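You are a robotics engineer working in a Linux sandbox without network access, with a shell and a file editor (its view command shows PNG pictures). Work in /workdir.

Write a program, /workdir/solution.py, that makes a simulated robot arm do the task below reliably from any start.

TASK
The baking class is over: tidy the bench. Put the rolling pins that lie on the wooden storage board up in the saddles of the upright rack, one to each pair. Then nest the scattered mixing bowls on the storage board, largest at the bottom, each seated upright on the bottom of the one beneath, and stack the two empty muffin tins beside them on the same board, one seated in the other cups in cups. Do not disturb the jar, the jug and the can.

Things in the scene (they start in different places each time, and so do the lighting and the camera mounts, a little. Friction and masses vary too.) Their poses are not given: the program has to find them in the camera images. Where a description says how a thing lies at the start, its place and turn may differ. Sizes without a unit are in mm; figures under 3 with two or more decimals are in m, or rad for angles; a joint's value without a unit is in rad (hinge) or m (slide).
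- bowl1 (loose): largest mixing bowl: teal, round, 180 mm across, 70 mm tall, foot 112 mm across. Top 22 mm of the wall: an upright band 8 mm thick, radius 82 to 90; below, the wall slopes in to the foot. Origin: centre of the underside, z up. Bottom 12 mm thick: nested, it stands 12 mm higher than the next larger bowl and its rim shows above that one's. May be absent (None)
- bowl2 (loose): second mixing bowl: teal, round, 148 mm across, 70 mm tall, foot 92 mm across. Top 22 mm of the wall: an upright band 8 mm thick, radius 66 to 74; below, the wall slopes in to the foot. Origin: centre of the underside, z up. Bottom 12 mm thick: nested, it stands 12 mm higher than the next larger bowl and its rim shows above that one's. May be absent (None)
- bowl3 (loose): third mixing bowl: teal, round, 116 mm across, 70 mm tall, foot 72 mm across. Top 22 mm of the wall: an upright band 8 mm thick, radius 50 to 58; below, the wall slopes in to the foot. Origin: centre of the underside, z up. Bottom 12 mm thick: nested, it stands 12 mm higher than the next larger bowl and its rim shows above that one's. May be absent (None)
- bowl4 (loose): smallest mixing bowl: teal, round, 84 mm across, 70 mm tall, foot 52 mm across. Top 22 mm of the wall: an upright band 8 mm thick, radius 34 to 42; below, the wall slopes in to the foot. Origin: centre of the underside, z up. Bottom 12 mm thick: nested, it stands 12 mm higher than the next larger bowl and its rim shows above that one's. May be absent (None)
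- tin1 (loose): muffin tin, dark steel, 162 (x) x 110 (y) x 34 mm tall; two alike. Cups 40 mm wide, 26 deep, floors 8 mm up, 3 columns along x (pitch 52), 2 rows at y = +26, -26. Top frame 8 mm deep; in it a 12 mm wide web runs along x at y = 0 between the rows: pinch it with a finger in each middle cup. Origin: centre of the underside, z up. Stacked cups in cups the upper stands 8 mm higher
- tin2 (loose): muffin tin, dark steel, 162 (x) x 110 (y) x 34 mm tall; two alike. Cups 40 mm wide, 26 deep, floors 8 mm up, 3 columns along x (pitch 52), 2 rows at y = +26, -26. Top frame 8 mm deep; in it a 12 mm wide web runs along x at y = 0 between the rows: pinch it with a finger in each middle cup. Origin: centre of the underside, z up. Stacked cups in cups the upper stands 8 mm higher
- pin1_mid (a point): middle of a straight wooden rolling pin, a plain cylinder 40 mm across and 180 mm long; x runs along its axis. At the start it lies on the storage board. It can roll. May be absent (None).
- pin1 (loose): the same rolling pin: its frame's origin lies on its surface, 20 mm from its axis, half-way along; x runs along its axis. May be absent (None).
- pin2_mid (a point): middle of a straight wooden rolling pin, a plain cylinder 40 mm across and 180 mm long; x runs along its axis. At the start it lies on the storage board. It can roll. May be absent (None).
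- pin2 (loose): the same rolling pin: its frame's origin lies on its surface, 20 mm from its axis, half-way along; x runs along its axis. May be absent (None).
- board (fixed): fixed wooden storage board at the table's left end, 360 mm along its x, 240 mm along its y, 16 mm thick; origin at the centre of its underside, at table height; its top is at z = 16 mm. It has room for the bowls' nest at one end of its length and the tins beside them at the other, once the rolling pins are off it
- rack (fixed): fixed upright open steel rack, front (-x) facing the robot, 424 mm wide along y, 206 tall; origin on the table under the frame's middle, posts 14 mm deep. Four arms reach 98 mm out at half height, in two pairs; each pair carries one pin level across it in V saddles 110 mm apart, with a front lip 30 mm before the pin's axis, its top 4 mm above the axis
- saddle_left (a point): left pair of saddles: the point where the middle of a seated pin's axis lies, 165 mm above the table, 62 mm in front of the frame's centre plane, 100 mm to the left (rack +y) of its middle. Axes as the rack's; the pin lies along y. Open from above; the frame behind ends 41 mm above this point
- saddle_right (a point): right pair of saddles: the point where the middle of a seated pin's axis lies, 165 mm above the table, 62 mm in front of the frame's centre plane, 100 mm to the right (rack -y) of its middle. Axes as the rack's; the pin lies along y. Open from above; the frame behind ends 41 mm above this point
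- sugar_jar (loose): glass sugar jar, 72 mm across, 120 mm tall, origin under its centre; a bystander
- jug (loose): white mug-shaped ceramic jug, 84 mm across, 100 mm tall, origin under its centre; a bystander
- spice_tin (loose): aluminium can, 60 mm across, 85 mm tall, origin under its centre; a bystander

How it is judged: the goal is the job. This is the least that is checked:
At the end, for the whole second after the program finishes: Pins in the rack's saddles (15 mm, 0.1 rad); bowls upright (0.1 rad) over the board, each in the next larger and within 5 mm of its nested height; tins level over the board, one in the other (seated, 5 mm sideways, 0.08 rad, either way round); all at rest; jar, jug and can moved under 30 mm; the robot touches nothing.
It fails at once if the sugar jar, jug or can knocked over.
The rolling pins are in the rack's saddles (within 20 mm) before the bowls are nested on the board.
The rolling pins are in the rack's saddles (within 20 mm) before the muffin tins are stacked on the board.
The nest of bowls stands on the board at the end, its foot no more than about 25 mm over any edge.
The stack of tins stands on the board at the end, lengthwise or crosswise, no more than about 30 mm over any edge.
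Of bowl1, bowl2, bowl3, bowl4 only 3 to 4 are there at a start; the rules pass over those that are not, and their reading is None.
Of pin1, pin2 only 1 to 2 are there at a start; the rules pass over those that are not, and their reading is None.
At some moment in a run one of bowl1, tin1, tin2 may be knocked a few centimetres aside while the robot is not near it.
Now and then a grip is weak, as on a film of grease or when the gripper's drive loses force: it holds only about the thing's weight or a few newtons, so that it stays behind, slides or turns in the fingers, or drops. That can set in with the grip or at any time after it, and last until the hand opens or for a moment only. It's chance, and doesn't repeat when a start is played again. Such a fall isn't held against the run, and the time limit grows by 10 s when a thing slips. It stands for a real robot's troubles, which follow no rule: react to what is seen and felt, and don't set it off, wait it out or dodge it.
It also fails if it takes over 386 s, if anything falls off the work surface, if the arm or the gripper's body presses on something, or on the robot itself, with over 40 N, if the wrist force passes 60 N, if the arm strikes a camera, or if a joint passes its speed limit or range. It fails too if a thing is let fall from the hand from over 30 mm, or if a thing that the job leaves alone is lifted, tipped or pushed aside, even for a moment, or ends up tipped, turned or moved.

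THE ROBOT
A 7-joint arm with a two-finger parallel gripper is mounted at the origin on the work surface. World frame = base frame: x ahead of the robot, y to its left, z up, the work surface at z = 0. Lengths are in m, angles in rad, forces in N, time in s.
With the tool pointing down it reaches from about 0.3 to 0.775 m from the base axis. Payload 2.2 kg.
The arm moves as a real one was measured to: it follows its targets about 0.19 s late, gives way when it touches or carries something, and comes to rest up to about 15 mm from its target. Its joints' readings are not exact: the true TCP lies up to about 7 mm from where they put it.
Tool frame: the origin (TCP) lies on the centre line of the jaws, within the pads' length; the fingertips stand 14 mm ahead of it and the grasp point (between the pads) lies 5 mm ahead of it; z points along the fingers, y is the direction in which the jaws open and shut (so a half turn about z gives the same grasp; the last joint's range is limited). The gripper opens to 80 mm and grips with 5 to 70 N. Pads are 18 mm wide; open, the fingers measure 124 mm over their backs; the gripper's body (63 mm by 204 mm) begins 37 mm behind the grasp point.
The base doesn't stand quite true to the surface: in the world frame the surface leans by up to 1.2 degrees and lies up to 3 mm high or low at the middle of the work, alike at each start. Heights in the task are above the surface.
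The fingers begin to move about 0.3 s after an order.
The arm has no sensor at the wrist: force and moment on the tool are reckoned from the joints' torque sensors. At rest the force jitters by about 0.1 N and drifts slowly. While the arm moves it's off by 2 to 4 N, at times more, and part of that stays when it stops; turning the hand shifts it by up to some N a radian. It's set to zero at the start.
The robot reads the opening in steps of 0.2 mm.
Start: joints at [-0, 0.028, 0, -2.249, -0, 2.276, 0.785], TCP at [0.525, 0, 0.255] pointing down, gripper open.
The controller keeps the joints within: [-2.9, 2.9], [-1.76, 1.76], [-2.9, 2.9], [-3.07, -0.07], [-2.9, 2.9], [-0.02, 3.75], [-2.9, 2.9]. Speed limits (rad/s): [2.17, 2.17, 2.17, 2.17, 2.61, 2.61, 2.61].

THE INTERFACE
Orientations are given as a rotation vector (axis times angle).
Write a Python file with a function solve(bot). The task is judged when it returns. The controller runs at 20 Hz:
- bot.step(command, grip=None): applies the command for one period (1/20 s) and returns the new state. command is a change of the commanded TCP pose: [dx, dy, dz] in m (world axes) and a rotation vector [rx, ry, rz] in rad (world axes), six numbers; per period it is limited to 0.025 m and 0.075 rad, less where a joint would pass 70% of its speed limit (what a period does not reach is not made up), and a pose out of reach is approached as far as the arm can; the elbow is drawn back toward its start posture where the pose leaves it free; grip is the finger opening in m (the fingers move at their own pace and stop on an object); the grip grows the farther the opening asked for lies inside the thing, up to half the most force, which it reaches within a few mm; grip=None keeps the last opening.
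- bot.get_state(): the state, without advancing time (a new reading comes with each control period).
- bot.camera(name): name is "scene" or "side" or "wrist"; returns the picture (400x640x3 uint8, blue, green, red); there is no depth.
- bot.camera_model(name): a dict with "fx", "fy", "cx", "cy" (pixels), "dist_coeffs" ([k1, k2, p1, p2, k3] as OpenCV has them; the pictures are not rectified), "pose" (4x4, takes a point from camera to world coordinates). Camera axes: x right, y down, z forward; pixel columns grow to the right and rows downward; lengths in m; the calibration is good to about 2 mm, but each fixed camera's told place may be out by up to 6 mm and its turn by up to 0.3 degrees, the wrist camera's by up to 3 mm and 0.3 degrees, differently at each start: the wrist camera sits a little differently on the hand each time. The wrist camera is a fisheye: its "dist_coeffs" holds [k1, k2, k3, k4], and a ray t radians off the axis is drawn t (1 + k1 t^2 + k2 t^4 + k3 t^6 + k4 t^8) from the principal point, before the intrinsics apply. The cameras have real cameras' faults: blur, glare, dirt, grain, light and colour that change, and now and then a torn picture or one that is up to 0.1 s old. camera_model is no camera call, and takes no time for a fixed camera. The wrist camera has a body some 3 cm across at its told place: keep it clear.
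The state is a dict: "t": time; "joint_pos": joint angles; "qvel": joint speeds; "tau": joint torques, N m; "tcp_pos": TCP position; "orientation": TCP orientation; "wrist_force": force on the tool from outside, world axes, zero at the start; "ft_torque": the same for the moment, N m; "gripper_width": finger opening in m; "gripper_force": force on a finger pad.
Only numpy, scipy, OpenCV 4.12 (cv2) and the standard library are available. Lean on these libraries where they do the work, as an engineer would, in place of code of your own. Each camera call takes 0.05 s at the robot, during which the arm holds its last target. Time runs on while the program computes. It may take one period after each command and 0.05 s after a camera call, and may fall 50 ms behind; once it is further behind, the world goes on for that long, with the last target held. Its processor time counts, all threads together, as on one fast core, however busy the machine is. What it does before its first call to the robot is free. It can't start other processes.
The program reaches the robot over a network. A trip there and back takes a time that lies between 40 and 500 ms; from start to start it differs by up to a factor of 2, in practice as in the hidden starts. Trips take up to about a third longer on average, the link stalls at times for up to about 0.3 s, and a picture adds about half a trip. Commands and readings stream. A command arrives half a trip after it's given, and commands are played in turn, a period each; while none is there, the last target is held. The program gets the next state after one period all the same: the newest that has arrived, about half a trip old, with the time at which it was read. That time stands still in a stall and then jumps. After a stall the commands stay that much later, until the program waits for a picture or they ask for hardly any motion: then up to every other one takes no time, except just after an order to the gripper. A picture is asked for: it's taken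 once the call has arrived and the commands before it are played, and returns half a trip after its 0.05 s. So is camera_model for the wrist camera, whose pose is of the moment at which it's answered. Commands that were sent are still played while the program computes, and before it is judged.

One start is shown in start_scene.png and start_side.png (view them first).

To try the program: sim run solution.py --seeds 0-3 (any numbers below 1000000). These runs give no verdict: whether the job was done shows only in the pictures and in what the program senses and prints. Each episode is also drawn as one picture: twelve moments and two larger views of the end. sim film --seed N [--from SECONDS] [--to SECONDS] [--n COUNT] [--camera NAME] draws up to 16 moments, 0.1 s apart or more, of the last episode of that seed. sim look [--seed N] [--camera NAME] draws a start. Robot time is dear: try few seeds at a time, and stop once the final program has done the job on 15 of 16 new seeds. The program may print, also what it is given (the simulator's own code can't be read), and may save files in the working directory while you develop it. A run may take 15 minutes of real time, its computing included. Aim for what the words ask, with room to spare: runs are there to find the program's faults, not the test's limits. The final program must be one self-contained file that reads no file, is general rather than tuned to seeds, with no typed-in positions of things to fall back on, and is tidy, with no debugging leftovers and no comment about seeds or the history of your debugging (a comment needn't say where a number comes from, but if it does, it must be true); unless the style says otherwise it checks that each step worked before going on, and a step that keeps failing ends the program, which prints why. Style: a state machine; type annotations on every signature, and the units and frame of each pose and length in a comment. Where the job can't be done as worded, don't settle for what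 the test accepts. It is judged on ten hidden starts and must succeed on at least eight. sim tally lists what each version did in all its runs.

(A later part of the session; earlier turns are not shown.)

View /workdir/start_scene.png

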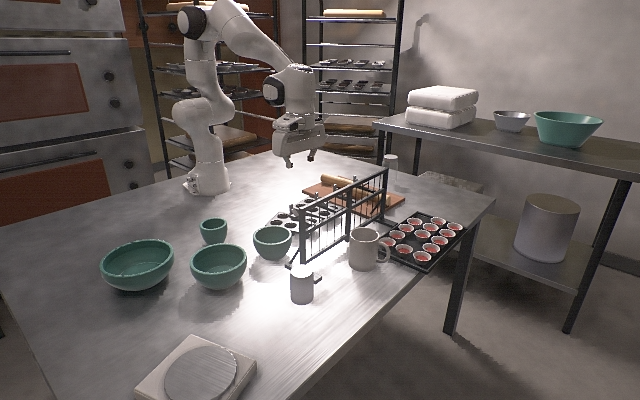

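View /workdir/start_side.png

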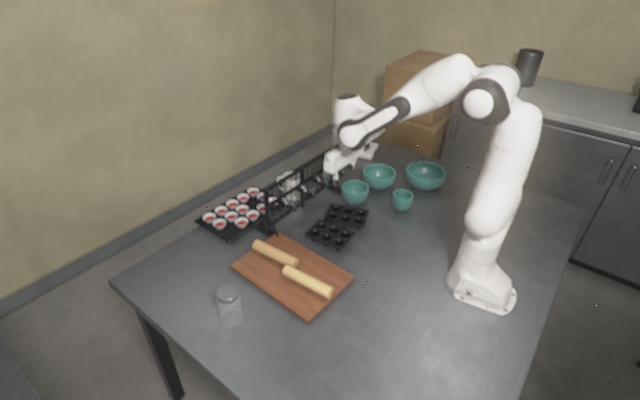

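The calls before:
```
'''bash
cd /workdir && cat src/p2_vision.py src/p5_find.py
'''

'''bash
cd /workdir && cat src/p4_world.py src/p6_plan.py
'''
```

```text
# ---------------------------------------------------------------- outlines
# An outline is an N x 6 array: points on a thing's edges (m) and the edges' directions there, in
# the thing's own frame. A Shape gives the outline that is seen from an eye (m, own frame).

Shape = Callable[[Array], Array]
EDGE_BLEED = 0.0005  # m by which round rims look smaller than they are


def line(start: Sequence[float], end: Sequence[float], step: float = 0.005) -> Array:
    """Outline of a straight edge between two points (m)."""
    span = np.subtract(end, start)
    count = max(1, int(np.linalg.norm(span) / step))
    points = start + np.outer((np.arange(count) + 0.5) / count, span)
    return np.c_[points, np.tile(unit(span), (count, 1))]


def ring(radius: float, z: float, centre: Sequence[float] = (0.0, 0.0), count: int = 72) -> Array:
    """Outline of a level circle (m)."""
    angle = np.linspace(0, 2 * np.pi, count, endpoint=False)
    c, s, one = np.cos(angle), np.sin(angle), np.ones(count)
    return np.c_[centre[0] + radius * c, centre[1] + radius * s, z * one, -s, c, 0 * one]


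def rectangle(half: Sequence[float], z: float, centre: Sequence[float] = (0.0, 0.0)) -> Array:
    """Outline of a level rectangle with the given half sizes (m)."""
    corners = [(centre[0] + i * half[0], centre[1] + j * half[1], z)
               for i, j in ((1, 1), (-1, 1), (-1, -1), (1, -1))]
    return np.vstack([line(corners[k - 1], corners[k]) for k in range(4)])


def box_silhouette(low: Array, high: Array, eye: Array) -> Array:
    """Outline of a box (corners in m): the edges between a seen face and a hidden one."""
    corner, seen = (low, high), (eye < low, eye > high)
    edges = [np.empty((0, 6))]
    for along, i, j in itertools.product(range(3), (0, 1), (0, 1)):
        a, b = (along + 1) % 3, (along + 2) % 3
        if seen[i][a] != seen[j][b]:
            ends = np.array(corner)
            ends[:, a], ends[:, b] = corner[i][a], corner[j][b]
            edges.append(line(ends[0], ends[1], 0.008))
    return np.vstack(edges)


def rack_shape(eye: Array) -> Array:
    """Silhouettes of the rack's bars, less what other bars hide."""
    outline = np.vstack([box_silhouette(low, high, eye) for low, high in RACK_BARS])
    points = outline[:, None, None, :3]
    crossings = (RACK_BARS + [[0.0005], [-0.0005]] - points) / (eye - points + 1e-9)
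    enter, leave = crossings.min(axis=2).max(axis=2), crossings.max(axis=2).min(axis=2)
    return outline[~((leave > enter) & (leave > 0)).any(axis=1)]


def board_shape(eye: Array) -> Array:
    """Edges of the board's top."""
    return rectangle(BOARD_HALF, BOARD_HEIGHT)


def tin_shape(eye: Array) -> Array:
    """Rims of a tin's cups and those edges of its top that stand out against the background."""
    frame = rectangle(TIN_HALF, TIN_HEIGHT)
    outward = np.cross(frame[:, 3:], (0, 0, 1))
    frame[np.sum((eye - frame[:, :3]) * outward, axis=1) > 0, 2] -= TIN_STEP
    return np.vstack([frame] + [ring(CUP_RADIUS - EDGE_BLEED, TIN_HEIGHT, cup, 32) for cup in CUPS])


def bowl_shape(radius: float) -> Shape:
    """The rim of a bowl with the given outer radius (m), less where it merges with the wall below."""
    def shape(eye: Array) -> Array:
        outer, inner = (ring(r - EDGE_BLEED, BOWL_HEIGHT, count=96) for r in (radius, radius - BOWL_WALL))
        return np.vstack([outer[outer[:, :2] @ eye[:2] <= radius ** 2], inner])
    return shape


def held_bowl_shape(radius: float) -> Shape:
    """A bowl with the given outer radius (m) from just above: the rim's inside and the band's near foot."""
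    def shape(eye: Array) -> Array:
        foot = ring(radius, BOWL_HEIGHT - BOWL_BAND, count=144)
        inner = ring(radius - BOWL_WALL - EDGE_BLEED, BOWL_HEIGHT, count=144)
        return np.vstack([foot[foot[:, :2] @ eye[:2] > radius ** 2], inner])
    return shape


def pin_shape(eye: Array) -> Array:
    """Silhouette of a pin: two long sides and an arc at each end."""
    facing = np.arctan2(eye[2], eye[1])
    reach = np.arccos(min(1.0, PIN_RADIUS / np.hypot(eye[1], eye[2])))
    parts = []
    for sign in (-1, 1):
        y, z = PIN_RADIUS * np.cos(facing + sign * reach), PIN_RADIUS * np.sin(facing + sign * reach)
        parts.append(line((-PIN_HALF, y, z), (PIN_HALF, y, z)))
        end_seen = sign * eye[0] > PIN_HALF
        angle = facing + np.pi * end_seen + np.linspace(-1.0, 1.0, 12)
        c, s, one = np.cos(angle), np.sin(angle), np.ones(len(angle))
        parts.append(np.c_[sign * PIN_HALF * one, PIN_RADIUS * c, PIN_RADIUS * s, 0 * one, -s, c])
    return np.vstack(parts)


def cylinder_shape(radius: float, height: float) -> Shape:
    """Top, sides and near foot of an upright cylinder (m)."""
    def shape(eye: Array) -> Array:
        foot = ring(radius, 0.0, count=40)
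        x, y = radius * unit(np.array([-eye[1], eye[0]]))
        return np.vstack([ring(radius, height, count=40), foot[foot[:, :2] @ eye[:2] > 0],
                          line((x, y, 0), (x, y, height)), line((-x, -y, 0), (-x, -y, height))])
    return shape


def finger_shape(eye: Array) -> Array:
    """The open fingers' outline as the wrist camera sees it, drawn on the plane of their near side."""
    strokes = np.array([(41.0, 11.9, 54.0, 11.9), (55.2, 10.4, 55.2, -1.6), (57.5, -4.1, 66.0, -15.6),
                        (38.6, 10.5, 37.2, 5.9), (35.3, 3.1, 33.6, -0.7), (33.5, -1.3, 32.8, -6.5)]) / 1000
    return np.vstack([line((0.0081, side * y0, z0), (0.0081, side * y1, z1), 0.001)  # m, tool frame
                      for side in (-1, 1) for y0, z0, y1, z1 in strokes])


# ---------------------------------------------------------------- pictures

class Lens:
    """Turns one camera's pictures into those of an ideal pinhole camera."""

    def __init__(self, model: dict[str, Any]) -> None:
        told = np.array([[model["fx"], 0, model["cx"]], [0, model["fy"], model["cy"]], [0, 0, 1]])
        distortion = np.array(model["dist_coeffs"], float)
        fisheye = len(distortion) == 4
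        size = (900, 560) if fisheye else (640, 400)  # pixels
        self.matrix = told.copy()
        self.matrix[:2, 2] = np.array(size) / 2
        build = cv2.fisheye.initUndistortRectifyMap if fisheye else cv2.initUndistortRectifyMap
        self.maps = build(told, distortion, np.eye(3), self.matrix, size, cv2.CV_32FC1)
        across, down = self.maps
        self.covered = ((across > 4) & (across < 635) & (down > 4) & (down < 395)).astype(np.uint8)


class View:
    """A rectified picture and the pose (camera to bench) it was taken from."""

    def __init__(self, picture: Array, lens: Lens, pose: Pose) -> None:
        image = cv2.remap(picture, *lens.maps, cv2.INTER_LINEAR, borderMode=cv2.BORDER_REPLICATE)
        self.image = cv2.GaussianBlur(image.astype(np.float32), (0, 0), 0.9)
        self.matrix, self.pose = lens.matrix, pose
        self.usable = lens.covered.copy()

    def project(self, points: Array) -> Array:
        """Pixels at which points (m, bench) are drawn."""
        local = (points - self.pose[:3, 3]) @ self.pose[:3, :3] @ self.matrix.T
        return local[..., :2] / np.maximum(local[..., 2:], 1e-3)

    def shows(self, pixels: Array) -> Array:
        """Which of the pixels lie in the usable part of the picture."""
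        return sample(self.usable, pixels[None], cv2.INTER_NEAREST)[0] > 0

    def without(self, bodies: Iterable[Array]) -> View:
        """The view less the parts that convex bodies (points in m, bench) stand in the way of."""
        view = copy.copy(self)
        view.usable = self.usable.copy()
        for points in bodies:
            hull = cv2.convexHull(np.clip(self.project(points), -5000, 5000).astype(np.int32))
            cv2.fillConvexPoly(view.usable, hull, 0)
            cv2.polylines(view.usable, [hull], True, 0, 5)
        return view

    def from_above(self, height: float, first: Sequence[int] = (0, 0),
                   size: Sequence[int] = CELLS.shape[:2]) -> tuple[Array, Array]:
        """A block of the bench's cells as it looks at a height (m), and which cells are seen."""
        corner = np.r_[BENCH_MIN + CELL * np.array(first), height]
        basis = np.array([(0, CELL, 0), (CELL, 0, 0), corner - self.pose[:3, 3]])
        homography = self.matrix @ self.pose[:3, :3].T @ basis.T
        image, seen = (cv2.warpPerspective(source, homography, (int(size[1]), int(size[0])),
                                           flags=cv2.INTER_LINEAR | cv2.WARP_INVERSE_MAP)
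                       for source in (self.image, self.usable))
        return image, cv2.erode(seen, np.ones((3, 3), np.uint8))

    def colours(self, points: Array) -> Array:
        """Blue, green and red of those points (m, bench) that are in view."""
        pixels = self.project(points)
        return sample(self.image, pixels[None])[0, self.shows(pixels)]


def sample(image: Array, pixels: Array, mode: int = cv2.INTER_LINEAR) -> Array:
    """The image's values at a 2D array of pixels."""
    return cv2.remap(image, np.clip(pixels, -9, 9999).astype(np.float32), None, mode)


# Blue, green, red to brightness and two colour differences, weighted as they count toward an edge.
CHANNELS = np.array([[0.33, 0.34, 0.33], [0.0, -1.2, 1.2], [-0.8, 0.8, 0.0]], np.float32)
DARK_LEVEL = 12.0  # grey levels added to the brightness, so that grain in the dark makes no edges
FAINT_EDGE = 0.012  # relative change per pixel below which an edge hardly counts


def edge_directions(image: Array) -> Array:
    """Per pixel, a complex number at twice the angle of an edge's normal; zero where it is plain."""
    channels = cv2.transform(image, CHANNELS)
    dx, dy = (cv2.Sobel(channels, cv2.CV_32F, *order, scale=1 / 8) for order in ((1, 0), (0, 1)))
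    total = np.ones((1, 3), np.float32)
    xx, xy, yy = (cv2.transform(a * b, total) for a, b in ((dx, dx), (dx, dy), (dy, dy)))
    scale = xx + yy + (2 * FAINT_EDGE * (channels[..., 0] + DARK_LEVEL)) ** 2
    return (xx - yy + 2j * xy) / scale


def search(views: Sequence[View], outline: Array, lift: float, yaws: Sequence[float], where: Array,
           count: int = 3, apart: float = 0.015) -> list[Pose]:
    """Likely poses of an outline of level edges whose origin is lift (m) above the surface.

    Gives the best count places, at least apart (m) from each other, in the cells marked by where.
    """
    left, top, width, depth = cv2.boundingRect(where.astype(np.uint8))
    if not width:
        return []
    cells = np.round([transform(flat_pose((0, 0, 0), yaw), outline[:, :3])[:, :2] / CELL
                      for yaw in yaws]).astype(int)
    half = np.abs(cells).max(axis=(0, 1))
    levels = {}
    for z in set(outline[:, 2]):
        maps = [view.from_above(lift + z, np.array([top, left]) - half, 2 * half + (depth, width))
                for view in views]
        directions = (sum(edge_directions(image) * seen for image, seen in maps)
                      / np.maximum(sum(seen for _, seen in maps), 1))
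        levels[z] = ndimage.gaussian_filter(directions, 0.8)
    heading = np.arctan2(outline[:, 4], outline[:, 3])
    best, best_yaw = np.zeros((2, depth, width), np.float32)
    for yaw, drawn in zip(yaws, cells):
        score = np.zeros_like(best)
        for z, directions in levels.items():
            level = outline[:, 2] == z
            template = np.zeros(2 * half + 1, np.complex64)
            template[tuple((half - drawn[level]).T)] = np.exp(2j * (heading[level] + yaw))
            score += signal.fftconvolve(directions, template, "valid").real
        best_yaw[score > best] = yaw
        best = np.maximum(best, score)
    best *= where[top:top + depth, left:left + width]
    poses = []
    while len(poses) < count and best.max() > 0:
        row, column = np.unravel_index(best.argmax(), best.shape)
        poses.append(flat_pose((*CELLS[top + row, left + column], lift), best_yaw[row, column]))
        cv2.circle(best, (int(column), int(row)), int(apart / CELL), 0, -1)
    return poses


@dataclass
class Fit:
    """A measured pose, the share of the outline in view that has an edge on it, and the share in view."""
    pose: Pose  # own frame to the frame that the views are posed in
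    quality: float
    seen: float

    @property
    def merit(self) -> float:
        """Quality, marked down when little of the outline is in view."""
        return self.quality * min(1.0, self.seen) ** 0.3


def measure_edges(view: View, outline: Array, pose: Pose, reach: float) -> tuple[Array, Array, Array]:
    """Looks for an edge within reach (pixels) across each outline point in view.

    Gives each edge's offset (pixels), its strength (0 to 1), and the rate at which a change of the
    pose (see difference) moves the point toward it.
    """
    points = transform(pose, outline[:, :3])
    pixels = view.project(points)
    keep = view.shows(pixels)
    if not keep.any():
        return np.empty(0), np.empty(0), np.empty((0, 6))
    points, pixels = points[keep], pixels[keep]
    rates = (view.project(points[:, None] + 1e-5 * np.eye(3)) - pixels[:, None]) / 1e-5
    along = unit(np.einsum("nij,ni->nj", rates, outline[keep, 3:] @ pose[:3, :3].T))
    across = np.c_[along[:, 1], -along[:, 0]]
    steps = np.arange(-np.ceil(reach) - 2, np.ceil(reach) + 3)
    track = pixels[:, None] + steps[:, None] * across[:, None]
    profile = sum(sample(view.image, track + k * along[:, None]) for k in (-2, 0, 2)) / 3 @ CHANNELS.T
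    slope = np.linalg.norm(profile[:, 2:] - profile[:, :-2], axis=2) / 2
    middle, steps = slope[:, 1:-1], steps[2:-2]
    strength = middle / (profile[:, 2:-2, 0] + DARK_LEVEL)
    strength = strength ** 2 / (strength ** 2 + FAINT_EDGE ** 2)
    peak = (middle >= slope[:, :-2]) & (middle > slope[:, 2:])
    best = np.argmax(peak * np.sqrt(middle) * np.exp(-(steps / reach) ** 2), axis=1)
    rows = np.arange(len(best))
    before, at, after = (slope[rows, best + k] for k in range(3))
    offset = steps[best] + np.clip((after - before) / (4 * at - 2 * before - 2 * after + 1e-9), -0.5, 0.5)
    push = np.einsum("nij,nj->ni", rates, across)
    return offset, (strength * peak)[rows, best], np.c_[push, np.cross(points - pose[:3, 3], push)]


def refine(views: Sequence[View], shape: Shape, start: Pose, doubt: Sequence[float],
           reach: float = 8.0, pivot: Sequence[float] = (0.0, 0.0, 0.0)) -> Fit:
    """Fits a shape to the edges in the views, from a start within reach (pixels) of the truth.

    doubt is how far off the start may be at the pivot (m, own frame): sideways (m), in height (m),
    in tilt and in yaw (rad).
    """
    prior = 1 / np.array(doubt)[[0, 0, 1, 2, 2, 3]] ** 2
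    pose = anchor = start @ make_pose(pivot)
    for span in np.r_[np.geomspace(reach, 3.0, 5), 3.0]:
        outlines = [shape(transform(np.linalg.inv(pose), view.pose[:3, 3]) + pivot) - np.r_[pivot, 0, 0, 0]
                    for view in views]
        found = [measure_edges(view, outline, pose, span) for view, outline in zip(views, outlines)]
        offset, strength, rates = (np.concatenate(part) for part in zip(*found))
        if len(offset) < 12:
            return Fit(start, 0.0, 0.0)
        change, scale = np.zeros(6), span / 3  # pixels
        for _ in range(4):
            weight = 0.1 * strength / (1 + ((offset - rates @ change) / scale) ** 2) / scale ** 2
            change = np.linalg.solve(rates.T * weight @ rates + np.diag(prior),
                                     rates.T * weight @ offset - prior * difference(pose, anchor))
        pose = displaced(pose, change)
    quality = np.mean(strength * np.exp(-((offset - rates @ change) / 2.0) ** 2))
    seen = len(offset) / np.mean([len(outline) for outline in outlines])
    return Fit(pose @ np.linalg.inv(make_pose(pivot)), float(quality), float(seen))


# ---------------------------------------------------------------- finding things

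# Doubts for refine(): sideways (m), height (m), tilt (rad), yaw (rad).
LYING = (0.010, 0.001, 0.004, 0.1)
LOOSE = (0.010, 0.010, 0.1, 0.1)
GOOD_FIT = 0.5  # merit from which a fit is believed


def within(pose: Pose, distance: float) -> Array:
    """The cells within a distance (m) of a pose."""
    return np.linalg.norm(CELLS - pose[:2, 3], axis=2) < distance


def in_sight(views: Sequence[View], height: float) -> Array:
    """The cells that some view shows at a height (m)."""
    return np.any([view.from_above(height)[1] for view in views], axis=0)


def tealness(colour: Array) -> Array:
    """How far blue, green, red values lean toward the bowls' teal; grey gives 0."""
    return (colour[..., 1] - colour[..., 2]) / (colour[..., 1] + colour[..., 2] + DARK_LEVEL)


def find_fixture(name: str, views: Sequence[View], shape: Shape, plan: Array, where: Array) -> Pose:
    """Pose of the board or the rack, which face the robot more or less squarely."""
    starts = search(views, plan, 0.0, np.arange(-0.3, 0.31, 0.02), where, 3, 0.008)
    fits = [refine(views, shape, start, LYING, 7.0) for start in starts]
    best = max(fits, key=lambda fit: fit.merit, default=None)
    if best is None or best.merit < 0.3:
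        raise Setback(f"the {name} was not found")
    return flat_pose((*best.pose[:2, 3], 0.0), yaw_of(best.pose))


def yellowness(colour: Array) -> Array:
    """Hue of warm blue, green, red values, from 0 (red) to 1 (yellow); 0 for other colours."""
    blue, green, red = colour.T
    return np.where(red > 1.2 * blue + 2, (green - blue) / np.maximum(red - blue, 1), 0.0)


def has_its_colour(thing: Thing, view: View, scene: Scene) -> bool:
    """Whether the place of a thing has the colour that it should have."""
    if thing.kind is Kind.TIN:
        return True
    if thing.kind is Kind.BOWL:
        inside = view.colours(transform(thing.pose, ring(0.7 * thing.radius, BOWL_HEIGHT)[:, :3]))
        return len(inside) > 20 and np.median(tealness(inside)) > 0.07
    back = view.colours(transform(thing.pose, box_points((-0.08, -0.012, 0.0), (0.08, 0.012, 0.0), 0.008)))
    wood = view.colours(transform(scene.board, box_points((-0.17, -0.11, BOARD_HEIGHT),
                                                          (0.17, 0.11, BOARD_HEIGHT), 0.02)))
    near_board = scene.board_block.distance(thing.pose[:3, 3]) < 0.02 and len(wood) > 20
    least = np.median(yellowness(wood)) + 0.03 if near_board else 0.2
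    return len(back) > 40 and np.mean(yellowness(back) > least) > 0.65


def levelled(thing: Thing, pose: Pose) -> Pose:
    """The pose, without the roll about its axis that a pin does not show."""
    if thing.kind is not Kind.PIN:
        return pose
    return flat_pose(pose[:3, 3], yaw_of(pose)) @ make_pose((0, 0, 0), (0, -np.arcsin(pose[2, 0]), 0))


def facing(pose: Pose, yaw: float) -> Pose:
    """The pose of a thing that is alike either way round, with its x within a quarter turn of yaw (rad)."""
    return pose if abs(wrap(yaw_of(pose) - yaw)) < np.pi / 2 else pose @ flat_pose((0, 0, 0), np.pi)


def candidates(thing: Thing, views: Sequence[View], scene: Scene, where: Array, lifts: Sequence[float],
               doubt: Sequence[float], count: int = 4) -> list[Fit]:
    """Believable fits of a thing lying at one of the lifts (m) in the marked cells, the best first."""
    outline, yaws = thing.plan
    starts = [start for lift in lifts for start in search(views, outline, lift + thing.rest, yaws, where, count)]
    fits = [refine(views, thing.shape, start, doubt) for start in starts]
    fits = [replace(fit, pose=levelled(thing, fit.pose)) for fit in fits if fit.merit > GOOD_FIT]
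    return sorted(fits, key=lambda fit: -fit.merit)


def coincide(a: Thing, b: Thing) -> bool:
    """Whether two things of a kind would lie in one another."""
    core = transform(a.pose, a.body * (0.9, 0.4, 1.0) if a.kind is Kind.PIN else a.body * 0.7)
    return bool(b.block.distance(core).min() < -0.002)


def measure(thing: Thing, view: View, scene: Scene, where: Array, lifts: Sequence[float]) -> Pose | None:
    """Pose of a thing that lies about one of the lifts (m) high in the marked cells, if it is seen."""
    view = view if min(lifts) > 0.1 else view.without(scene.overhangs())
    others = [other for other in scene.all_of(thing.kind) if other is not thing]
    for fit in candidates(thing, [view], scene, where, lifts, LOOSE):
        seen = thing.at(fit.pose)
        mistaken = any(coincide(seen, other) and fit.pose[2, 3] < other.pose[2, 3] + 0.004 for other in others)
        if not mistaken and (spacing(fit.pose, thing.pose) < 0.012 or has_its_colour(seen, view, scene)):
            dbg(None, "measure", thing, fit, view)
            level = flat_pose((*fit.pose[:2, 3], scene.support(fit.pose) + thing.rest), yaw_of(fit.pose))
            slack = 2.5 if thing.kind is Kind.PIN else 1.0  # a pin's outline tells less of its height
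            if abs(level[2, 3] - fit.pose[2, 3]) < 0.004 * slack and tilt_of(fit.pose) < 0.05 * slack:
                return levelled(thing, refine([view], thing.shape, level, LYING, 4.0).pose)
            return fit.pose
    dbg(None, "unseen", thing, None, view)
    return None


def measure_held(thing: Thing, view: View, expected: Pose, pivot: Array) -> Fit:
    """Fit of a thing in the hand, which may have moved from the expected pose about the pivot (m, own frame)."""
    if thing.kind is Kind.BOWL:  # as the pads square up to its wall, it swings sideways
        shape, doubt = held_bowl_shape(thing.radius), (0.0012, 0.0012, 0.015, 0.05)
        moves = [flat_pose((0, 0, 0), swing) for swing in sorted(np.linspace(-0.175, 0.175, 11), key=abs)]
    else:  # it may slide down or tip
        shape, doubt = thing.shape, (0.002, 0.003, 0.05, 0.03)
        moves = [make_pose((0, 0, -slide), (0, tip, 0)) for slide in (0.0, 0.005) for tip in (0.0, -0.12, 0.12)]
    fits = []
    for move in moves:
        start = expected @ make_pose(pivot) @ move @ make_pose(-pivot)
        fits.append(refine([view], shape, start, doubt, 16.0, pivot))
        if fits[-1].quality > 0.6:
            break
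    return max(fits, key=lambda fit: fit.quality + 0.05 * (fit is fits[0]))


def find_all(templates: Sequence[Thing], views: Sequence[View], scene: Scene, where: Array, lift: float,
             most: int) -> list[Thing]:
    """Things that lie at lift (m) in the marked cells, up to most like each template."""
    fits = [(fit, template) for template in templates
            for fit in candidates(template, views, scene, where, [lift], LYING, 5 * most - 2)]
    found: list[Thing] = []
    for fit, template in sorted(fits, key=lambda pair: -pair[0].merit):
        thing = template.at(fit.pose)
        if (sum(other.name == thing.name for other in found) < most
                and not any(coincide(thing, other) for other in found)
                and any(has_its_colour(thing, view, scene) for view in views)):
            dbg(None, "found", thing, fit, None)
            found.append(thing)
    return found


def find_pins(views: Sequence[View], scene: Scene) -> list[Thing]:
    """The pins that lie on the board."""
    return find_all([Thing("pin", Kind.PIN, np.eye(4))], views, scene, scene.board_block.distance(CELLS) < 0,
                    BOARD_HEIGHT, 2)


def find_bystanders(views: Sequence[View], scene: Scene) -> list[Block]:
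    """The jar, jug and can, as far as they stand where the hand may come; all else is known by now."""
    bodies = scene.overhangs() + [transform(thing.pose, thing.body) for thing in scene.things]
    views = [view.without(bodies) for view in views]
    room = reduce(np.minimum, (block.distance(CELLS) for block in scene.blocks()))
    where = scene.before_rack(CELLS) & (room < 0.15) & (np.linalg.norm(CELLS, axis=2) > REACH[0])
    found = []
    for name, (radius, height) in BYSTANDERS.items():
        outline = np.vstack([ring(radius, height), ring(radius, 0.0, count=36)])
        fits = [refine(views, cylinder_shape(radius, height), start, (0.004, 0.001, 0.002, 0.001), 4.0)
                for start in search(views, outline, 0.0, [0.0], where & (room > radius), 6, 0.02)]
        # Glass hardly shows against the steel top, so the jar's best fit is believed in any case.
        least = min(0.44, max((fit.merit for fit in fits if name == "jar"), default=1.0))
        found += [fit for fit in fits if fit.merit >= least]
    # They look too much alike to be told apart for sure, so each counts as the widest and tallest.
    radius, height = np.max(list(BYSTANDERS.values()), axis=0)
    blocks: list[Block] = []
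    for fit in sorted(found, key=lambda fit: -fit.merit):
        if all(spacing(fit.pose, other.pose) > radius for other in blocks):
            dbg(None, "byst", None, None, None, np.r_[fit.pose[:2, 3], fit.merit / 10])
            blocks.append(Block(fit.pose, (0.0, 0.0), radius + 0.003, height + 0.003))
    return blocks


def read_scene(right: Sequence[View], middle: Sequence[View], left: Sequence[View],
               fixed: Sequence[View]) -> Scene:
    """Finds everything in views from above the bench's thirds, each list with its farthest view last."""
    bars = np.vstack([rectangle((high - low)[:2] / 2, high[2], (high + low)[:2] / 2)
                      for low, high in RACK_BARS if low[2] > 0.1 and high[2] - low[2] < 0.02])
    rack = find_fixture("rack", [middle[-1], right[-1]], rack_shape, bars, in_sight(middle[-1:], 0.206))
    board = find_fixture("board", left, board_shape, board_shape(np.zeros(3)), in_sight(left, 0.2))
    scene = Scene(board, rack)
    right, middle, left = ([view.without(scene.overhangs()) for view in views] for views in (right, middle, left))
    table = (scene.board_block.distance(CELLS) > 0.03) & scene.before_rack(CELLS)
    tins = [Thing("tin", Kind.TIN, np.eye(4))]
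    bowls = [Thing(f"{2000 * radius:.0f} mm bowl", Kind.BOWL, np.eye(4), radius) for radius in BOWL_RADII]
    scene.things = (find_pins(left, scene)
                    + find_all(tins, middle, scene, table & in_sight(middle[:1], TIN_HEIGHT), 0.0, 2)
                    + find_all(bowls, right + middle, scene, table & in_sight(right + middle[:1], 0.0), 0.0, 1))
    scene.bystanders = find_bystanders([right[-1], *left, *fixed], scene)
    return scene
```

```text
# ---------------------------------------------------------------- the things and the room between them

class Kind(Enum):
    PIN = auto()
    BOWL = auto()
    TIN = auto()


@dataclass(frozen=True)
class Block:
    """A level rectangle with rounded corners, solid between two heights of its parent frame."""
    pose: Pose  # own frame to bench or tool frame; only x, y and yaw count
    half: tuple[float, float]  # m, before rounding
    rounding: float  # m
    top: float  # m
    bottom: float = 0.0  # m

    def distance(self, points: Array) -> Array:
        """Horizontal distance (m) of points (m) from the block; negative within it."""
        yaw = yaw_of(self.pose)
        x, y = points[..., 0] - self.pose[0, 3], points[..., 1] - self.pose[1, 3]
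        a = np.abs(x * np.cos(yaw) + y * np.sin(yaw)) - self.half[0]
        b = np.abs(y * np.cos(yaw) - x * np.sin(yaw)) - self.half[1]
        return np.hypot(np.maximum(a, 0), np.maximum(b, 0)) + np.minimum(np.maximum(a, b), 0) - self.rounding

    def points(self, step: float) -> Array:
        """Points (m), about step (m) apart, on its top and sides."""
        reach = np.add(self.half, self.rounding)
        grid = box_points((*-reach, self.bottom), (*reach, self.top), step)
        core = grid[:, :2].clip(np.negative(self.half), self.half)
        out = np.linalg.norm(grid[:, :2] - core, axis=1)
        outer = (grid[:, 2] == self.top) | (out > self.rounding) | (np.abs(grid[:, :2]) == reach).any(axis=1)
        grid[:, :2] = core + unit(grid[:, :2] - core) * np.minimum(out, self.rounding)[:, None]
        return transform(flat_pose((*self.pose[:2, 3], 0.0), yaw_of(self.pose)), grid[outer])


@dataclass(eq=False)
class Thing:
    """A pin, bowl or tin, as last seen."""
    name: str
    kind: Kind
    pose: Pose  # own frame to bench
    radius: float = 0.0  # m, of a bowl
    done: bool = False

    @property
    def shape(self) -> Shape:
        """Its edges as seen from an eye."""
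        return {Kind.PIN: pin_shape, Kind.TIN: tin_shape, Kind.BOWL: bowl_shape(self.radius)}[self.kind]

    @property
    def plan(self) -> tuple[Array, Array]:
        """Its outline from straight above, and the yaws (rad) at which that looks different."""
        if self.kind is Kind.PIN:
            return rectangle((PIN_HALF, PIN_RADIUS), 0.0), np.arange(0, np.pi, 0.06)
        above = self.shape(np.array([0.0, 0.0, 1.0]))
        return above, np.arange(0, np.pi, 0.08) if self.kind is Kind.TIN else np.zeros(1)

    @property
    def body(self) -> Array:
        """Points (m, own frame) that span its body."""
        if self.kind is Kind.PIN:
            return box_points((-PIN_HALF, -PIN_RADIUS, -PIN_RADIUS), (PIN_HALF, PIN_RADIUS, PIN_RADIUS), 0.02)
        if self.kind is Kind.TIN:
            return np.vstack([rectangle(TIN_HALF, z)[::2, :3] for z in (0.0, TIN_HEIGHT)])
        levels = ((0.625 * self.radius, 0.0), (0.9 * self.radius, 0.024), (self.radius, BOWL_HEIGHT - BOWL_BAND),
                  (self.radius, BOWL_HEIGHT))
        return np.vstack([ring(radius, z, count=36)[:, :3] for radius, z in levels])

    @property
    def rest(self) -> float:
        """Height (m) of its origin above what it lies on."""
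        return PIN_RADIUS if self.kind is Kind.PIN else 0.0

    @property
    def top(self) -> Array:
        """Middle (m, bench) of its top."""
        return transform(self.pose, (0, 0, {Kind.PIN: 0.0, Kind.BOWL: BOWL_HEIGHT, Kind.TIN: TIN_HEIGHT}[self.kind]))

    @property
    def block(self) -> Block:
        """The room it takes up."""
        half = {Kind.PIN: (PIN_HALF, PIN_RADIUS), Kind.BOWL: (0.0, 0.0), Kind.TIN: TIN_HALF}[self.kind]
        heights = transform(self.pose, self.body)[:, 2]
        return Block(flat_pose(self.top, yaw_of(self.pose)), half, self.radius, heights.max(), heights.min())

    def at(self, pose: Pose) -> Thing:
        """The same thing at another pose."""
        return replace(self, pose=pose)


@dataclass
class Scene:
    """What is known of the bench."""
    board: Pose  # own frame to bench
    rack: Pose  # own frame to bench
    things: list[Thing] = field(default_factory=list)
    bystanders: list[Block] = field(default_factory=list)

    def all_of(self, kind: Kind) -> list[Thing]:
        """The things of a kind; bowls come largest first."""
        return sorted((thing for thing in self.things if thing.kind is kind), key=lambda thing: -thing.radius)

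    def placed(self, kind: Kind) -> list[Thing]:
        """The things of a kind that are in place, the lowest first."""
        return sorted((thing for thing in self.all_of(kind) if thing.done), key=lambda thing: thing.pose[2, 3])

    @property
    def board_block(self) -> Block:
        """The room the board takes up."""
        return Block(self.board, BOARD_HALF, 0.0, BOARD_HEIGHT)

    def blocks(self, *ignored: Thing) -> list[Block]:
        """All obstacles but the ignored things."""
        frame = Block(self.rack, (0.007, 0.212), 0.0, 0.206)
        arms = [Block(self.rack @ make_pose((-0.049, y, 0)), (0.049, 0.006), 0.0, 0.169, 0.120) for y in ARM_YS]
        feet = [Block(self.rack @ make_pose((0, y, 0)), (0.060, 0.012), 0.0, 0.008) for y in (-0.205, 0.205)]
        return [self.board_block, frame, *arms, *feet, *self.bystanders,
                *(thing.block for thing in self.things if thing not in ignored)]

    def obstacles(self, *ignored: Thing) -> Array:
        """Points (m, bench) on all that stands higher than the board, but for the ignored things."""
        points = np.vstack([block.points(0.008) for block in self.blocks(*ignored) if block.top > BOARD_HEIGHT])
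        return points[points[:, 2] > BOARD_HEIGHT]

    def overhangs(self) -> list[Array]:
        """Bodies (points in m, bench) that may hide what lies on the surface: the rack and its pins."""
        return ([transform(self.rack, box_points(low, high)) for low, high in RACK_BARS]
                + [transform(pin.pose, pin.body) for pin in self.placed(Kind.PIN)])

    def before_rack(self, points: Array) -> Array:
        """Which points (m, bench) are not behind the rack."""
        return Block(self.rack @ make_pose((0.5, 0, 0)), (0.5, 0.24), 0.0, 0.0).distance(points) > 0

    def support(self, pose: Pose) -> float:
        """Height (m) of the board or surface beneath a pose."""
        return BOARD_HEIGHT if self.board_block.distance(pose[:3, 3]) < 0 else 0.0


def finger_points(opening: float, margin: float = 0.0) -> list[Array]:
    """Per finger, points (m, tool frame) that span it at an opening (m), grown by a margin (m)."""
    x, inner = 0.010 + margin, opening / 2 - margin
    finger = np.vstack([box_points((-x, inner, -0.002), (x, opening / 2 + 0.015 + margin, FINGERTIP + margin)),
                        box_points((-x, inner, -0.032), (x, opening / 2 + 0.027 + margin, -0.018))])
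    return [finger, finger * (1, -1, 1)]


# The gripper's body, which pictures show to be slimmer next to the fingers, the camera on its
# bracket, and the wrist (m, tool frame: a block's top faces the fingertips).
HAND = [Block(np.eye(4), (0.024, 0.102), 0.0, -0.032, -0.050),
        Block(np.eye(4), (0.032, 0.102), 0.0, -0.060, -0.098),
        Block(make_pose((0.075, 0.006, 0.0)), (0.030, 0.020), 0.0, -0.060, -0.105),
        Block(np.eye(4), (0.0, 0.0), 0.050, -0.100, -0.180)]
HAND_POINTS = np.vstack([part.points(0.02) for part in HAND])
REACH = (0.32, 0.75)  # m from the base axis within which the TCP is kept


def fingers(opening: float) -> list[Block]:
    """The tips and shanks of the fingers (m, tool frame) at an opening (m)."""
    return [Block(make_pose((0.0, side * (opening + thickness) / 2, 0.0)), (0.010, thickness / 2), 0.0, end, -0.032)
            for side in (-1, 1) for thickness, end in ((0.015, FINGERTIP), (0.027, -0.012))]


def hand_points(opening: float) -> Array:
    """Points (m, tool frame) that span the whole hand at an opening (m)."""
    return np.vstack([HAND_POINTS, *finger_points(opening)])


def clearance(points: Array, blocks: Iterable[Block]) -> float:
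    """Least distance (m) from points (m) to the blocks or the room beneath them; negative within."""
    least = np.inf
    for block in blocks:
        beside, above = block.distance(points), points[:, 2] - block.top
        gaps = np.where((beside > 0) & (above > 0), np.hypot(beside, above), np.maximum(beside, above))
        least = min(least, gaps.min(initial=np.inf))
    return float(least)


def hand_room(tool: Pose, parts: Sequence[Block], obstacles: Array) -> float:
    """Least distance (m) from obstacles (points in m, bench) to parts of a hand that comes in along its z."""
    local = transform(np.linalg.inv(tool), obstacles)
    return clearance(local[np.all(np.abs(local - (0.04, 0, -0.1)) < (0.125, 0.135, 0.15), axis=1)], parts)


def cramping(gap: float) -> float:
    """Cost of having only a gap (m) to spare."""
    return 4 * max(0.0, 1 - gap / 0.03) ** 2 + 800 * max(0.0, 0.008 - gap) if gap > -0.001 else np.inf


def awkwardness(tool: Pose, parts: Sequence[Block], obstacles: Array) -> float:
    """Cost of a tool pose: 0 in easy reach, the parts well clear of the obstacles (points in m, bench)."""
    radius = np.hypot(*tool[:2, 3])
    if (not REACH[0] <= radius <= REACH[1] or abs(wrist_angle(tool)) > WRIST_TRAVEL
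            or transform(tool, HAND_POINTS)[:, 2].min() < BOARD_HEIGHT + 0.005):
        return np.inf
    return cramping(hand_room(tool, parts, obstacles)) + 10 * abs(radius - np.clip(radius, 0.38, 0.68))


def backed(tool: Pose, rise: float) -> Pose:
    """The tool pose drawn back along its z until the whole of a fingertip has risen by rise (m)."""
    return tool @ make_pose((0, 0, (rise + 0.010 * abs(tool[2, 0])) / tool[2, 2]))


def turn_between(a: Pose, b: Pose) -> float:
    """How far (rad) the hand has to turn from one tool pose to the other."""
    return float(abs(to_coordinates(a)[5] - to_coordinates(b)[5]))


def raised(tool: Pose, points: Array, blocks: Iterable[Block], margin: float) -> Pose:
    """The tool pose, raised until its points (m, tool frame) are margin (m) above the blocks they are in."""
    placed, rise = transform(tool, points), 0.0
    for block in blocks:
        heights = placed[(block.distance(placed) < 0.002) & (placed[:, 2] > block.bottom - 0.01), 2]
        rise = max(rise, block.top + margin - heights.min(initial=np.inf))
    return shifted(tool, (0, 0, rise))


def way_out(tool: Pose, points: Array, load: Array, blocks: Sequence[Block], back: float) -> list[Pose]:
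    """Tool poses that draw the hand's and its load's points (m, tool frame) out from under the rack's arms.

    The load is raised as far as the arms allow and then drawn toward the heading back (rad), or to
    one side of it. There are no poses if nothing is beneath the arms.
    """
    overhead = [block for block in blocks if block.bottom > 0.1 and block.bottom > transform(tool, load)[:, 2].max()]
    points = np.vstack([points, load])
    if clearance(transform(tool, points), overhead) > 0.002:
        return []
    headroom = min(block.bottom for block in overhead) - 0.007 - transform(tool, load)[:, 2].max()
    lifted = tool @ make_pose((0, 0, np.clip(headroom, 0.0, 0.03) / tool[2, 2]))
    ways = []
    for swerve in (0.0, -0.5, 0.5):
        stride = 0.01 * np.array([np.cos(back + swerve), np.sin(back + swerve), 0.0])
        for count in range(18):
            end = shifted(lifted, count * stride)
            if clearance(transform(end, points), overhead) > 0.015:
                break
        gap = clearance(transform(end, points), blocks)
        ways.append((min(gap, 0.005) - 0.002 * abs(swerve), end))
    return [lifted, max(ways, key=lambda way: way[0])[1]]


def heights_along(path: Array, offsets: Array, blocks: Sequence[Block], floor: float, margin: float) -> Array:
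    """Lowest heights (m) of the TCP along a path of tool coordinates that keep it clear of the blocks.

    offsets (m, bench axes) lead from the TCP to the points of the hand, per step. The blocks are
    passed at margin (m), except as far as an end of the path lies closer to them.
    """
    way = np.r_[0, np.cumsum(size_of(np.diff(path * (1, 1, 0, 1, 1, 1), axis=0)))]
    placed = offsets[..., :2] + path[:, None, :2].astype(np.float32)
    needed = np.minimum(floor, path[0, 2] + way)
    needed[[0, -1]] = path[[0, -1], 2]
    for block in blocks:
        rows = np.flatnonzero(block.distance(path) < 0.22)
        tall = offsets[0, :, 2] + max(floor, path[0, 2], path[-1, 2]) > block.bottom - margin
        if len(rows) and tall.any():
            keep = np.full(len(path), margin)
            for end, gone in ((0, way), (-1, way[-1] - way)):
                low = tall & (offsets[end, :, 2] + path[end, 2] < block.top)
                keep = np.minimum(keep, block.distance(placed[end, low]).min(initial=1.0) - 0.002 + 0.3 * gone)
            over = block.distance(placed[rows]) < keep[rows, None]
            over &= (over & tall).any()
            needed[rows] = np.maximum(needed[rows], ((block.top + margin - offsets[rows, :, 2]) * over).max(axis=1))
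    return np.max(needed - (np.abs(way - way[:, None]) - 0.015).clip(0), axis=1)


def route(start: Pose, goal: Pose, points: Array, blocks: Sequence[Block], floor: float,
          margin: float) -> list[Pose]:
    """Tool poses from above start to above goal that keep points (m, tool frame) clear of the blocks.

    Of a few ways across the bench the lowest is taken, with the TCP no lower than floor (m) and
    margin (m) to spare.
    """
    first, last = (to_coordinates(raised(pose, points, blocks, margin)) for pose in (start, goal))
    span = last[:2] - first[:2]
    share = np.linspace(0, 1, int(max(np.linalg.norm(span) / 0.015, abs(last[5] - first[5]) / 0.12)) + 3)
    straight = first + np.outer(share, last - first)
    offsets = np.array([points @ from_coordinates(values)[:3, :3].T for values in straight], np.float32)
    sideways = np.r_[-span[1], span[0], np.zeros(4)] / max(0.4, np.linalg.norm(span))
    paths = [straight + np.outer(bow * np.sin(np.pi * share), sideways) for bow in (0.0, -0.06, 0.06, -0.12, 0.12)]
    costs = []
    for path in paths:
        path[:, 2] = heights_along(path, offsets, blocks, floor, margin)
        radius = np.linalg.norm(path[:, :2], axis=1)
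        length = size_of(np.diff(path, axis=0)).sum()
        costs.append(length * np.mean(path[:, 2] - floor + 0.05) + np.abs(radius - radius.clip(*REACH)).max()
                     + 0.05 * np.abs(radius - radius.clip(0.36, 0.70)).mean())
    return [from_coordinates(values) for values in paths[int(np.argmin(costs))]]


# ---------------------------------------------------------------- grips and places

NEST_X, STACK_X = 0.095, -0.113  # m, board frame, whose x points away from the robot
RACK_LEAN = 0.35  # rad by which the hand leans away from the rack's frame


@dataclass
class Grip:
    """A way to take hold of a thing."""
    tool: Pose  # tool to bench, as the fingers close
    opening: float  # m, of the fingers on the way in and out
    thickness: float  # m, of what the fingers close on
    depth: float  # m that the fingertips reach below the thing's top
    handicap: float = 0.0  # cost of choosing it over the best of its kind
    sure: bool = True  # false if it will only do for moving the thing to a better spot


def pin_grips(pin: Thing) -> list[Grip]:
    """Grips across a pin, at or near its middle: upright, or rolled about its axis and so shallower."""
    styles = ((0.0, 0.066, GRASP_POINT, 0.0), (0.0, 0.052, GRASP_POINT, 0.2),  # roll (rad), opening, height (m), cost
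              (-0.22, 0.052, 0.009, 1.2), (0.22, 0.052, 0.009, 1.2))
    return [Grip(pin.pose @ make_pose((along, 0, 0), (roll, 0, 0)) @ hand_pose((0, 0, height), yaw),
                 opening, 2 * PIN_RADIUS, PIN_RADIUS + FINGERTIP - height, cost + 25 * abs(along))
            for along, (roll, opening, height, cost), yaw in itertools.product(
                (0.0, -0.014, 0.014, -0.028, 0.028), styles, (0.0, np.pi))]


def bowl_grips(bowl: Thing, depth: float) -> list[Grip]:
    """Grips all round a bowl's rim: upright, the fingertips depth (m) below it, or leaning along the wall."""
    def grip(depth: float, yaw: float, flip: float, pitch: float) -> Grip:
        tips = (0.0, bowl.radius - BOWL_WALL / 2, BOWL_HEIGHT - depth)
        tool = bowl.pose @ flat_pose((0, 0, 0), yaw) @ hand_pose(tips, flip, pitch) @ make_pose((0, 0, -FINGERTIP))
        return Grip(tool, 0.040 if pitch else 0.030, BOWL_WALL, depth, (3 + 2 * abs(pitch)) * (pitch != 0), pitch == 0)

    yaws = np.arange(0, 2 * np.pi, np.pi / 12)
    return [grip(depth, yaw, 0.0, 0.0) for yaw in yaws] + [
        grip(0.010, yaw, flip, sign * pitch)
        for yaw, flip, sign, pitch in itertools.product(yaws, (0.0, np.pi), (-1, 1), (0.35, 0.55, 0.7, 0.8))]


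def tin_grips(tin: Thing, depth: float) -> list[Grip]:
    """Pinches, depth (m) deep, of a tin's frame, upright or leaning; only the upright middle one is sure."""
    half, web, diagonal = CUP_PITCH / 2, CUP_PITCH - 2 * CUP_RADIUS, np.sqrt(2) * CUP_PITCH - 2 * CUP_RADIUS
    edge = TIN_HALF[1] - half - CUP_RADIUS
    pinches = [(0.0, 0.0, 0.0, web, 0.0)]  # x, y (m, own frame), yaw (rad), thickness (m), cost
    for i in (-1, 1):
        pinches.append((i * CUP_PITCH, 0.0, 0.0, web, 3.0))
        for j in (-1, 1):
            pinches += [(i * half, j * half, np.pi / 2, web, 3.0), (i * half, 0.0, j * np.pi / 4, diagonal, 3.3),
                        (i * CUP_PITCH, j * (TIN_HALF[1] - edge / 2), 0.0, edge, 5.0),
                        (i * (TIN_HALF[0] - edge / 2), j * half, np.pi / 2, edge, 5.0)]
    return [Grip(tin.pose @ hand_pose((x, y, TIN_HEIGHT - 0.004), yaw + flip, pitch)
                 @ make_pose((0, 0, depth - 0.004 - FINGERTIP)), thickness + 0.023, thickness, depth,
                 max(cost, 2.5 * (pitch != 0)) + 3 * abs(pitch), cost == pitch == 0)
            for (x, y, yaw, thickness, cost), flip, pitch in itertools.product(
                pinches, (0.0, np.pi), (0.0, -0.25, 0.25, -0.45, 0.45))]


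def beneath(thing: Thing, scene: Scene) -> list[Thing]:
    """The others of its kind that a bowl or tin lies in or on."""
    return [other for other in scene.all_of(thing.kind) if thing.kind is not Kind.PIN and other is not thing
            and other.pose[2, 3] < thing.pose[2, 3] and coincide(thing, other)]


def best_grip(thing: Thing, scene: Scene, tool: Pose | None = None) -> tuple[Grip | None, float]:
    """The handiest grip on a thing, for a hand that comes from a tool pose, and its cost."""
    pile = beneath(thing, scene)
    if thing.kind is Kind.BOWL:
        # In a nest only the top BOWL_FLOOR of the wall is free for the outer finger.
        grips = bowl_grips(thing, BOWL_FLOOR - 0.001 if pile or scene.placed(Kind.BOWL) else BOWL_BAND - 0.004)
    else:
        grips = pin_grips(thing) if thing.kind is Kind.PIN else tin_grips(thing, TIN_STEP - 0.001 if pile else 0.014)
    obstacles, body = scene.obstacles(thing, *pile), transform(thing.pose, thing.body)
    obstacles = obstacles[np.linalg.norm(obstacles[:, :2] - thing.top[:2], axis=1) < 0.26]
    best, least = None, np.inf
    for grip in sorted(grips, key=lambda grip: grip.handicap):
        if grip.handicap >= least:
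            break
        cost = grip.handicap + awkwardness(grip.tool, HAND + fingers(grip.opening), obstacles)
        cost += 0.1 * abs(wrist_angle(grip.tool) + 0.5) + (0 if tool is None else 0.2 * turn_between(grip.tool, tool))
        if cost < least and hand_room(grip.tool, HAND, body) > 0 and attainable(grip.tool):
            best, least = grip, cost
    return best, least


def free_spots(thing: Thing, here: Pose, scene: Scene) -> list[tuple[Pose, float]]:
    """Level poses for a thing on the bare surface near here, each with a cost for distance and lack of room."""
    blocks, body_points, spots = scene.blocks(thing), thing.body[::3], []
    azimuth = np.arctan2(here[1, 3], here[0, 3])
    radii, swings = np.arange(0.39, 0.67, 0.03), np.arange(-0.8, 0.6, 0.06)  # m from, and rad about, the base axis
    for radius, swing, turn in itertools.product(radii, swings, (0.0, -0.4, 0.4)):
        pose = flat_pose((0, 0, 0), azimuth + swing) @ flat_pose((radius, 0, thing.rest), yaw_of(here) - azimuth + turn)
        if pose[0, 3] > 0.3 and scene.before_rack(pose[:3, 3]):
            body = transform(pose, body_points)
            gaps = [block.distance(body).min() for block in blocks]
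            if min(gaps) > 0.012:
                # The hand needs room to grip it again, more so next to what is tall.
                lack = max(min(block.top / 2, 0.07) + 0.02 - gap for block, gap in zip(blocks, gaps))
                spots.append((pose, 5 * spacing(pose, here) + 80 * max(0.0, lack)))
    return spots


def homes(thing: Thing, held: Pose, scene: Scene) -> list[tuple[Pose, float]]:
    """Poses in which a thing, held at a pose in the tool frame, belongs, each with a cost of choosing it."""
    below = scene.placed(thing.kind)
    if thing.kind is Kind.PIN:
        saddles = (scene.rack @ make_pose(saddle, (0, -RACK_LEAN, 0)) for saddle in SADDLES)
        free = next(saddle for saddle in saddles if all(spacing(saddle, pin.pose) > 0.1 for pin in below))
        roll = make_pose((0, 0, 0), (-np.arctan2(held[2, 1], -held[2, 2]), 0, 0))
        return [(free @ flat_pose((0, 0, 0), yaw) @ roll, 0.0) for yaw in (np.pi / 2, -np.pi / 2)]
    if thing.kind is Kind.BOWL:
        centre = below[-1].top if below else transform(scene.board, (NEST_X, 0.005, 0.0))
        height = BOARD_HEIGHT + len(below) * BOWL_FLOOR
        return [(flat_pose((*centre[:2], height), yaw), 0.0) for yaw in np.arange(0, 2 * np.pi, np.pi / 12)]
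    if below:
        # With the hand turned as it was for the lower tin, the camera's and the arm's errors cancel.
        seat = flat_pose((*below[0].pose[:2, 3], BOARD_HEIGHT + TIN_STEP), yaw_of(below[0].pose))
        return [(seat, 0.0), (seat @ flat_pose((0, 0, 0), np.pi), 3.0)]
    # Centre (m, board frame), yaw (rad, board frame) and cost.
    crosswise = [((STACK_X, y), yaw, 10 * abs(y)) for y in (0.0, -0.028, 0.028) for yaw in (np.pi / 2, -np.pi / 2)]
    lengthwise = [((-0.094, y), yaw, 2.0) for y in (0.0, -0.055, 0.055) for yaw in (0.0, np.pi)]
    return [(scene.board @ flat_pose((*centre, BOARD_HEIGHT), yaw), cost)
            for centre, yaw, cost in crosswise + lengthwise]


def best_place(thing: Thing, held: Pose, tool: Pose, grip: Grip, scene: Scene, aside: bool) -> Pose:
    """The handiest pose to set a thing down in, at home or else aside; held is its pose in the tool frame."""
    places = free_spots(thing, tool @ held, scene) if aside else homes(thing, held, scene)
    pile = [] if aside or thing.kind is Kind.PIN else scene.placed(thing.kind)
    obstacles = scene.obstacles(thing, *pile)
    tall = [block for block in scene.blocks(thing, *pile) if block.top > BOARD_HEIGHT]
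    parts = HAND if thing.kind is Kind.PIN else HAND + fingers(grip.opening)
    best, least = None, np.inf
    for pose, cost in sorted(places, key=lambda place: place[1]):
        if cost >= least:
            break
        release = pose @ np.linalg.inv(held)
        cost += awkwardness(release, parts, obstacles) + 0.25 * turn_between(release, tool)
        if thing.kind is Kind.TIN:
            cost += cramping(clearance(transform(pose, thing.body), tall))
        if cost < least and attainable(release):
            best, least = pose, cost
    if best is None:
        raise Setback(f"there is no room to set the {thing.name} down")
    return best


def overhang_of(thing: Thing, scene: Scene, allowed: float) -> str:
    """Says so if the foot of a bowl or tin stands more than allowed (m) over the board's edge."""
    overhang = scene.board_block.distance(transform(thing.pose, thing.body[thing.body[:, 2] == 0])).max()
    return f"stands {1000 * overhang:.0f} mm over the board's edge" if overhang > allowed else ""


def fault_of(thing: Thing, scene: Scene) -> str:
    """What is wrong with where a pin, or the top bowl or tin, lies; empty if it is where it belongs."""
    if thing.kind is Kind.PIN:
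        local = np.linalg.inv(scene.rack) @ thing.pose
        off = min((local[:3, 3] - saddle for saddle in SADDLES), key=np.linalg.norm)
        seated = np.all(np.abs(off) < (0.007, 0.010, 0.012)) and abs(local[1, 0]) > np.cos(0.08)
        return "" if seated else f"is not seated in the saddles, but {np.round(1000 * off)} mm off"
    below = [other for other in scene.placed(thing.kind) if other is not thing]
    step = BOWL_FLOOR if thing.kind is Kind.BOWL else TIN_STEP
    high = thing.pose[2, 3] - (below[-1].pose[2, 3] + step if below else BOARD_HEIGHT)
    if tilt_of(thing.pose) > 0.075 or abs(high) > 0.0045:
        return f"is tilted by {tilt_of(thing.pose):.2f} rad and lies {1000 * high:.0f} mm too high"
    if not below:
        return overhang_of(thing, scene, 0.005)
    off = spacing(thing.pose, below[-1].pose)
    room = below[-1].radius - thing.radius if thing.kind is Kind.BOWL else 0.012
    return f"lies {1000 * off:.0f} mm off the one beneath" if off > room else ""


def viewpoint(thing: Thing, yaw: float, scene: Scene) -> Pose:
    """Tool pose at a yaw (rad) from which the wrist camera sees all of a thing, clear of the rack."""
    distance = 0.22 if thing.kind is Kind.PIN else 0.18  # m from the TCP to the thing's top
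    outward = unit(thing.top * (1, 1, 0))
    radius = np.hypot(*thing.top[:2])
    upright = hand_pose((0, 0, distance), yaw) @ make_pose((0.012, 0, 0))
    least = np.clip((radius - np.clip(radius, 0.36, 0.64)) / distance, -0.4, 0.4)
    for lean in np.arange(least, 0.46, 0.05):
        tool = make_pose(thing.top, lean * np.cross(outward, (0, 0, 1))) @ upright
        x, y, _ = transform(np.linalg.inv(scene.rack) @ tool, (0.086, 0.0, -0.079))  # the camera, rack frame
        if x < -0.12 or abs(y) > 0.26 or thing.top[2] > 0.14:
            break
    return tool
```

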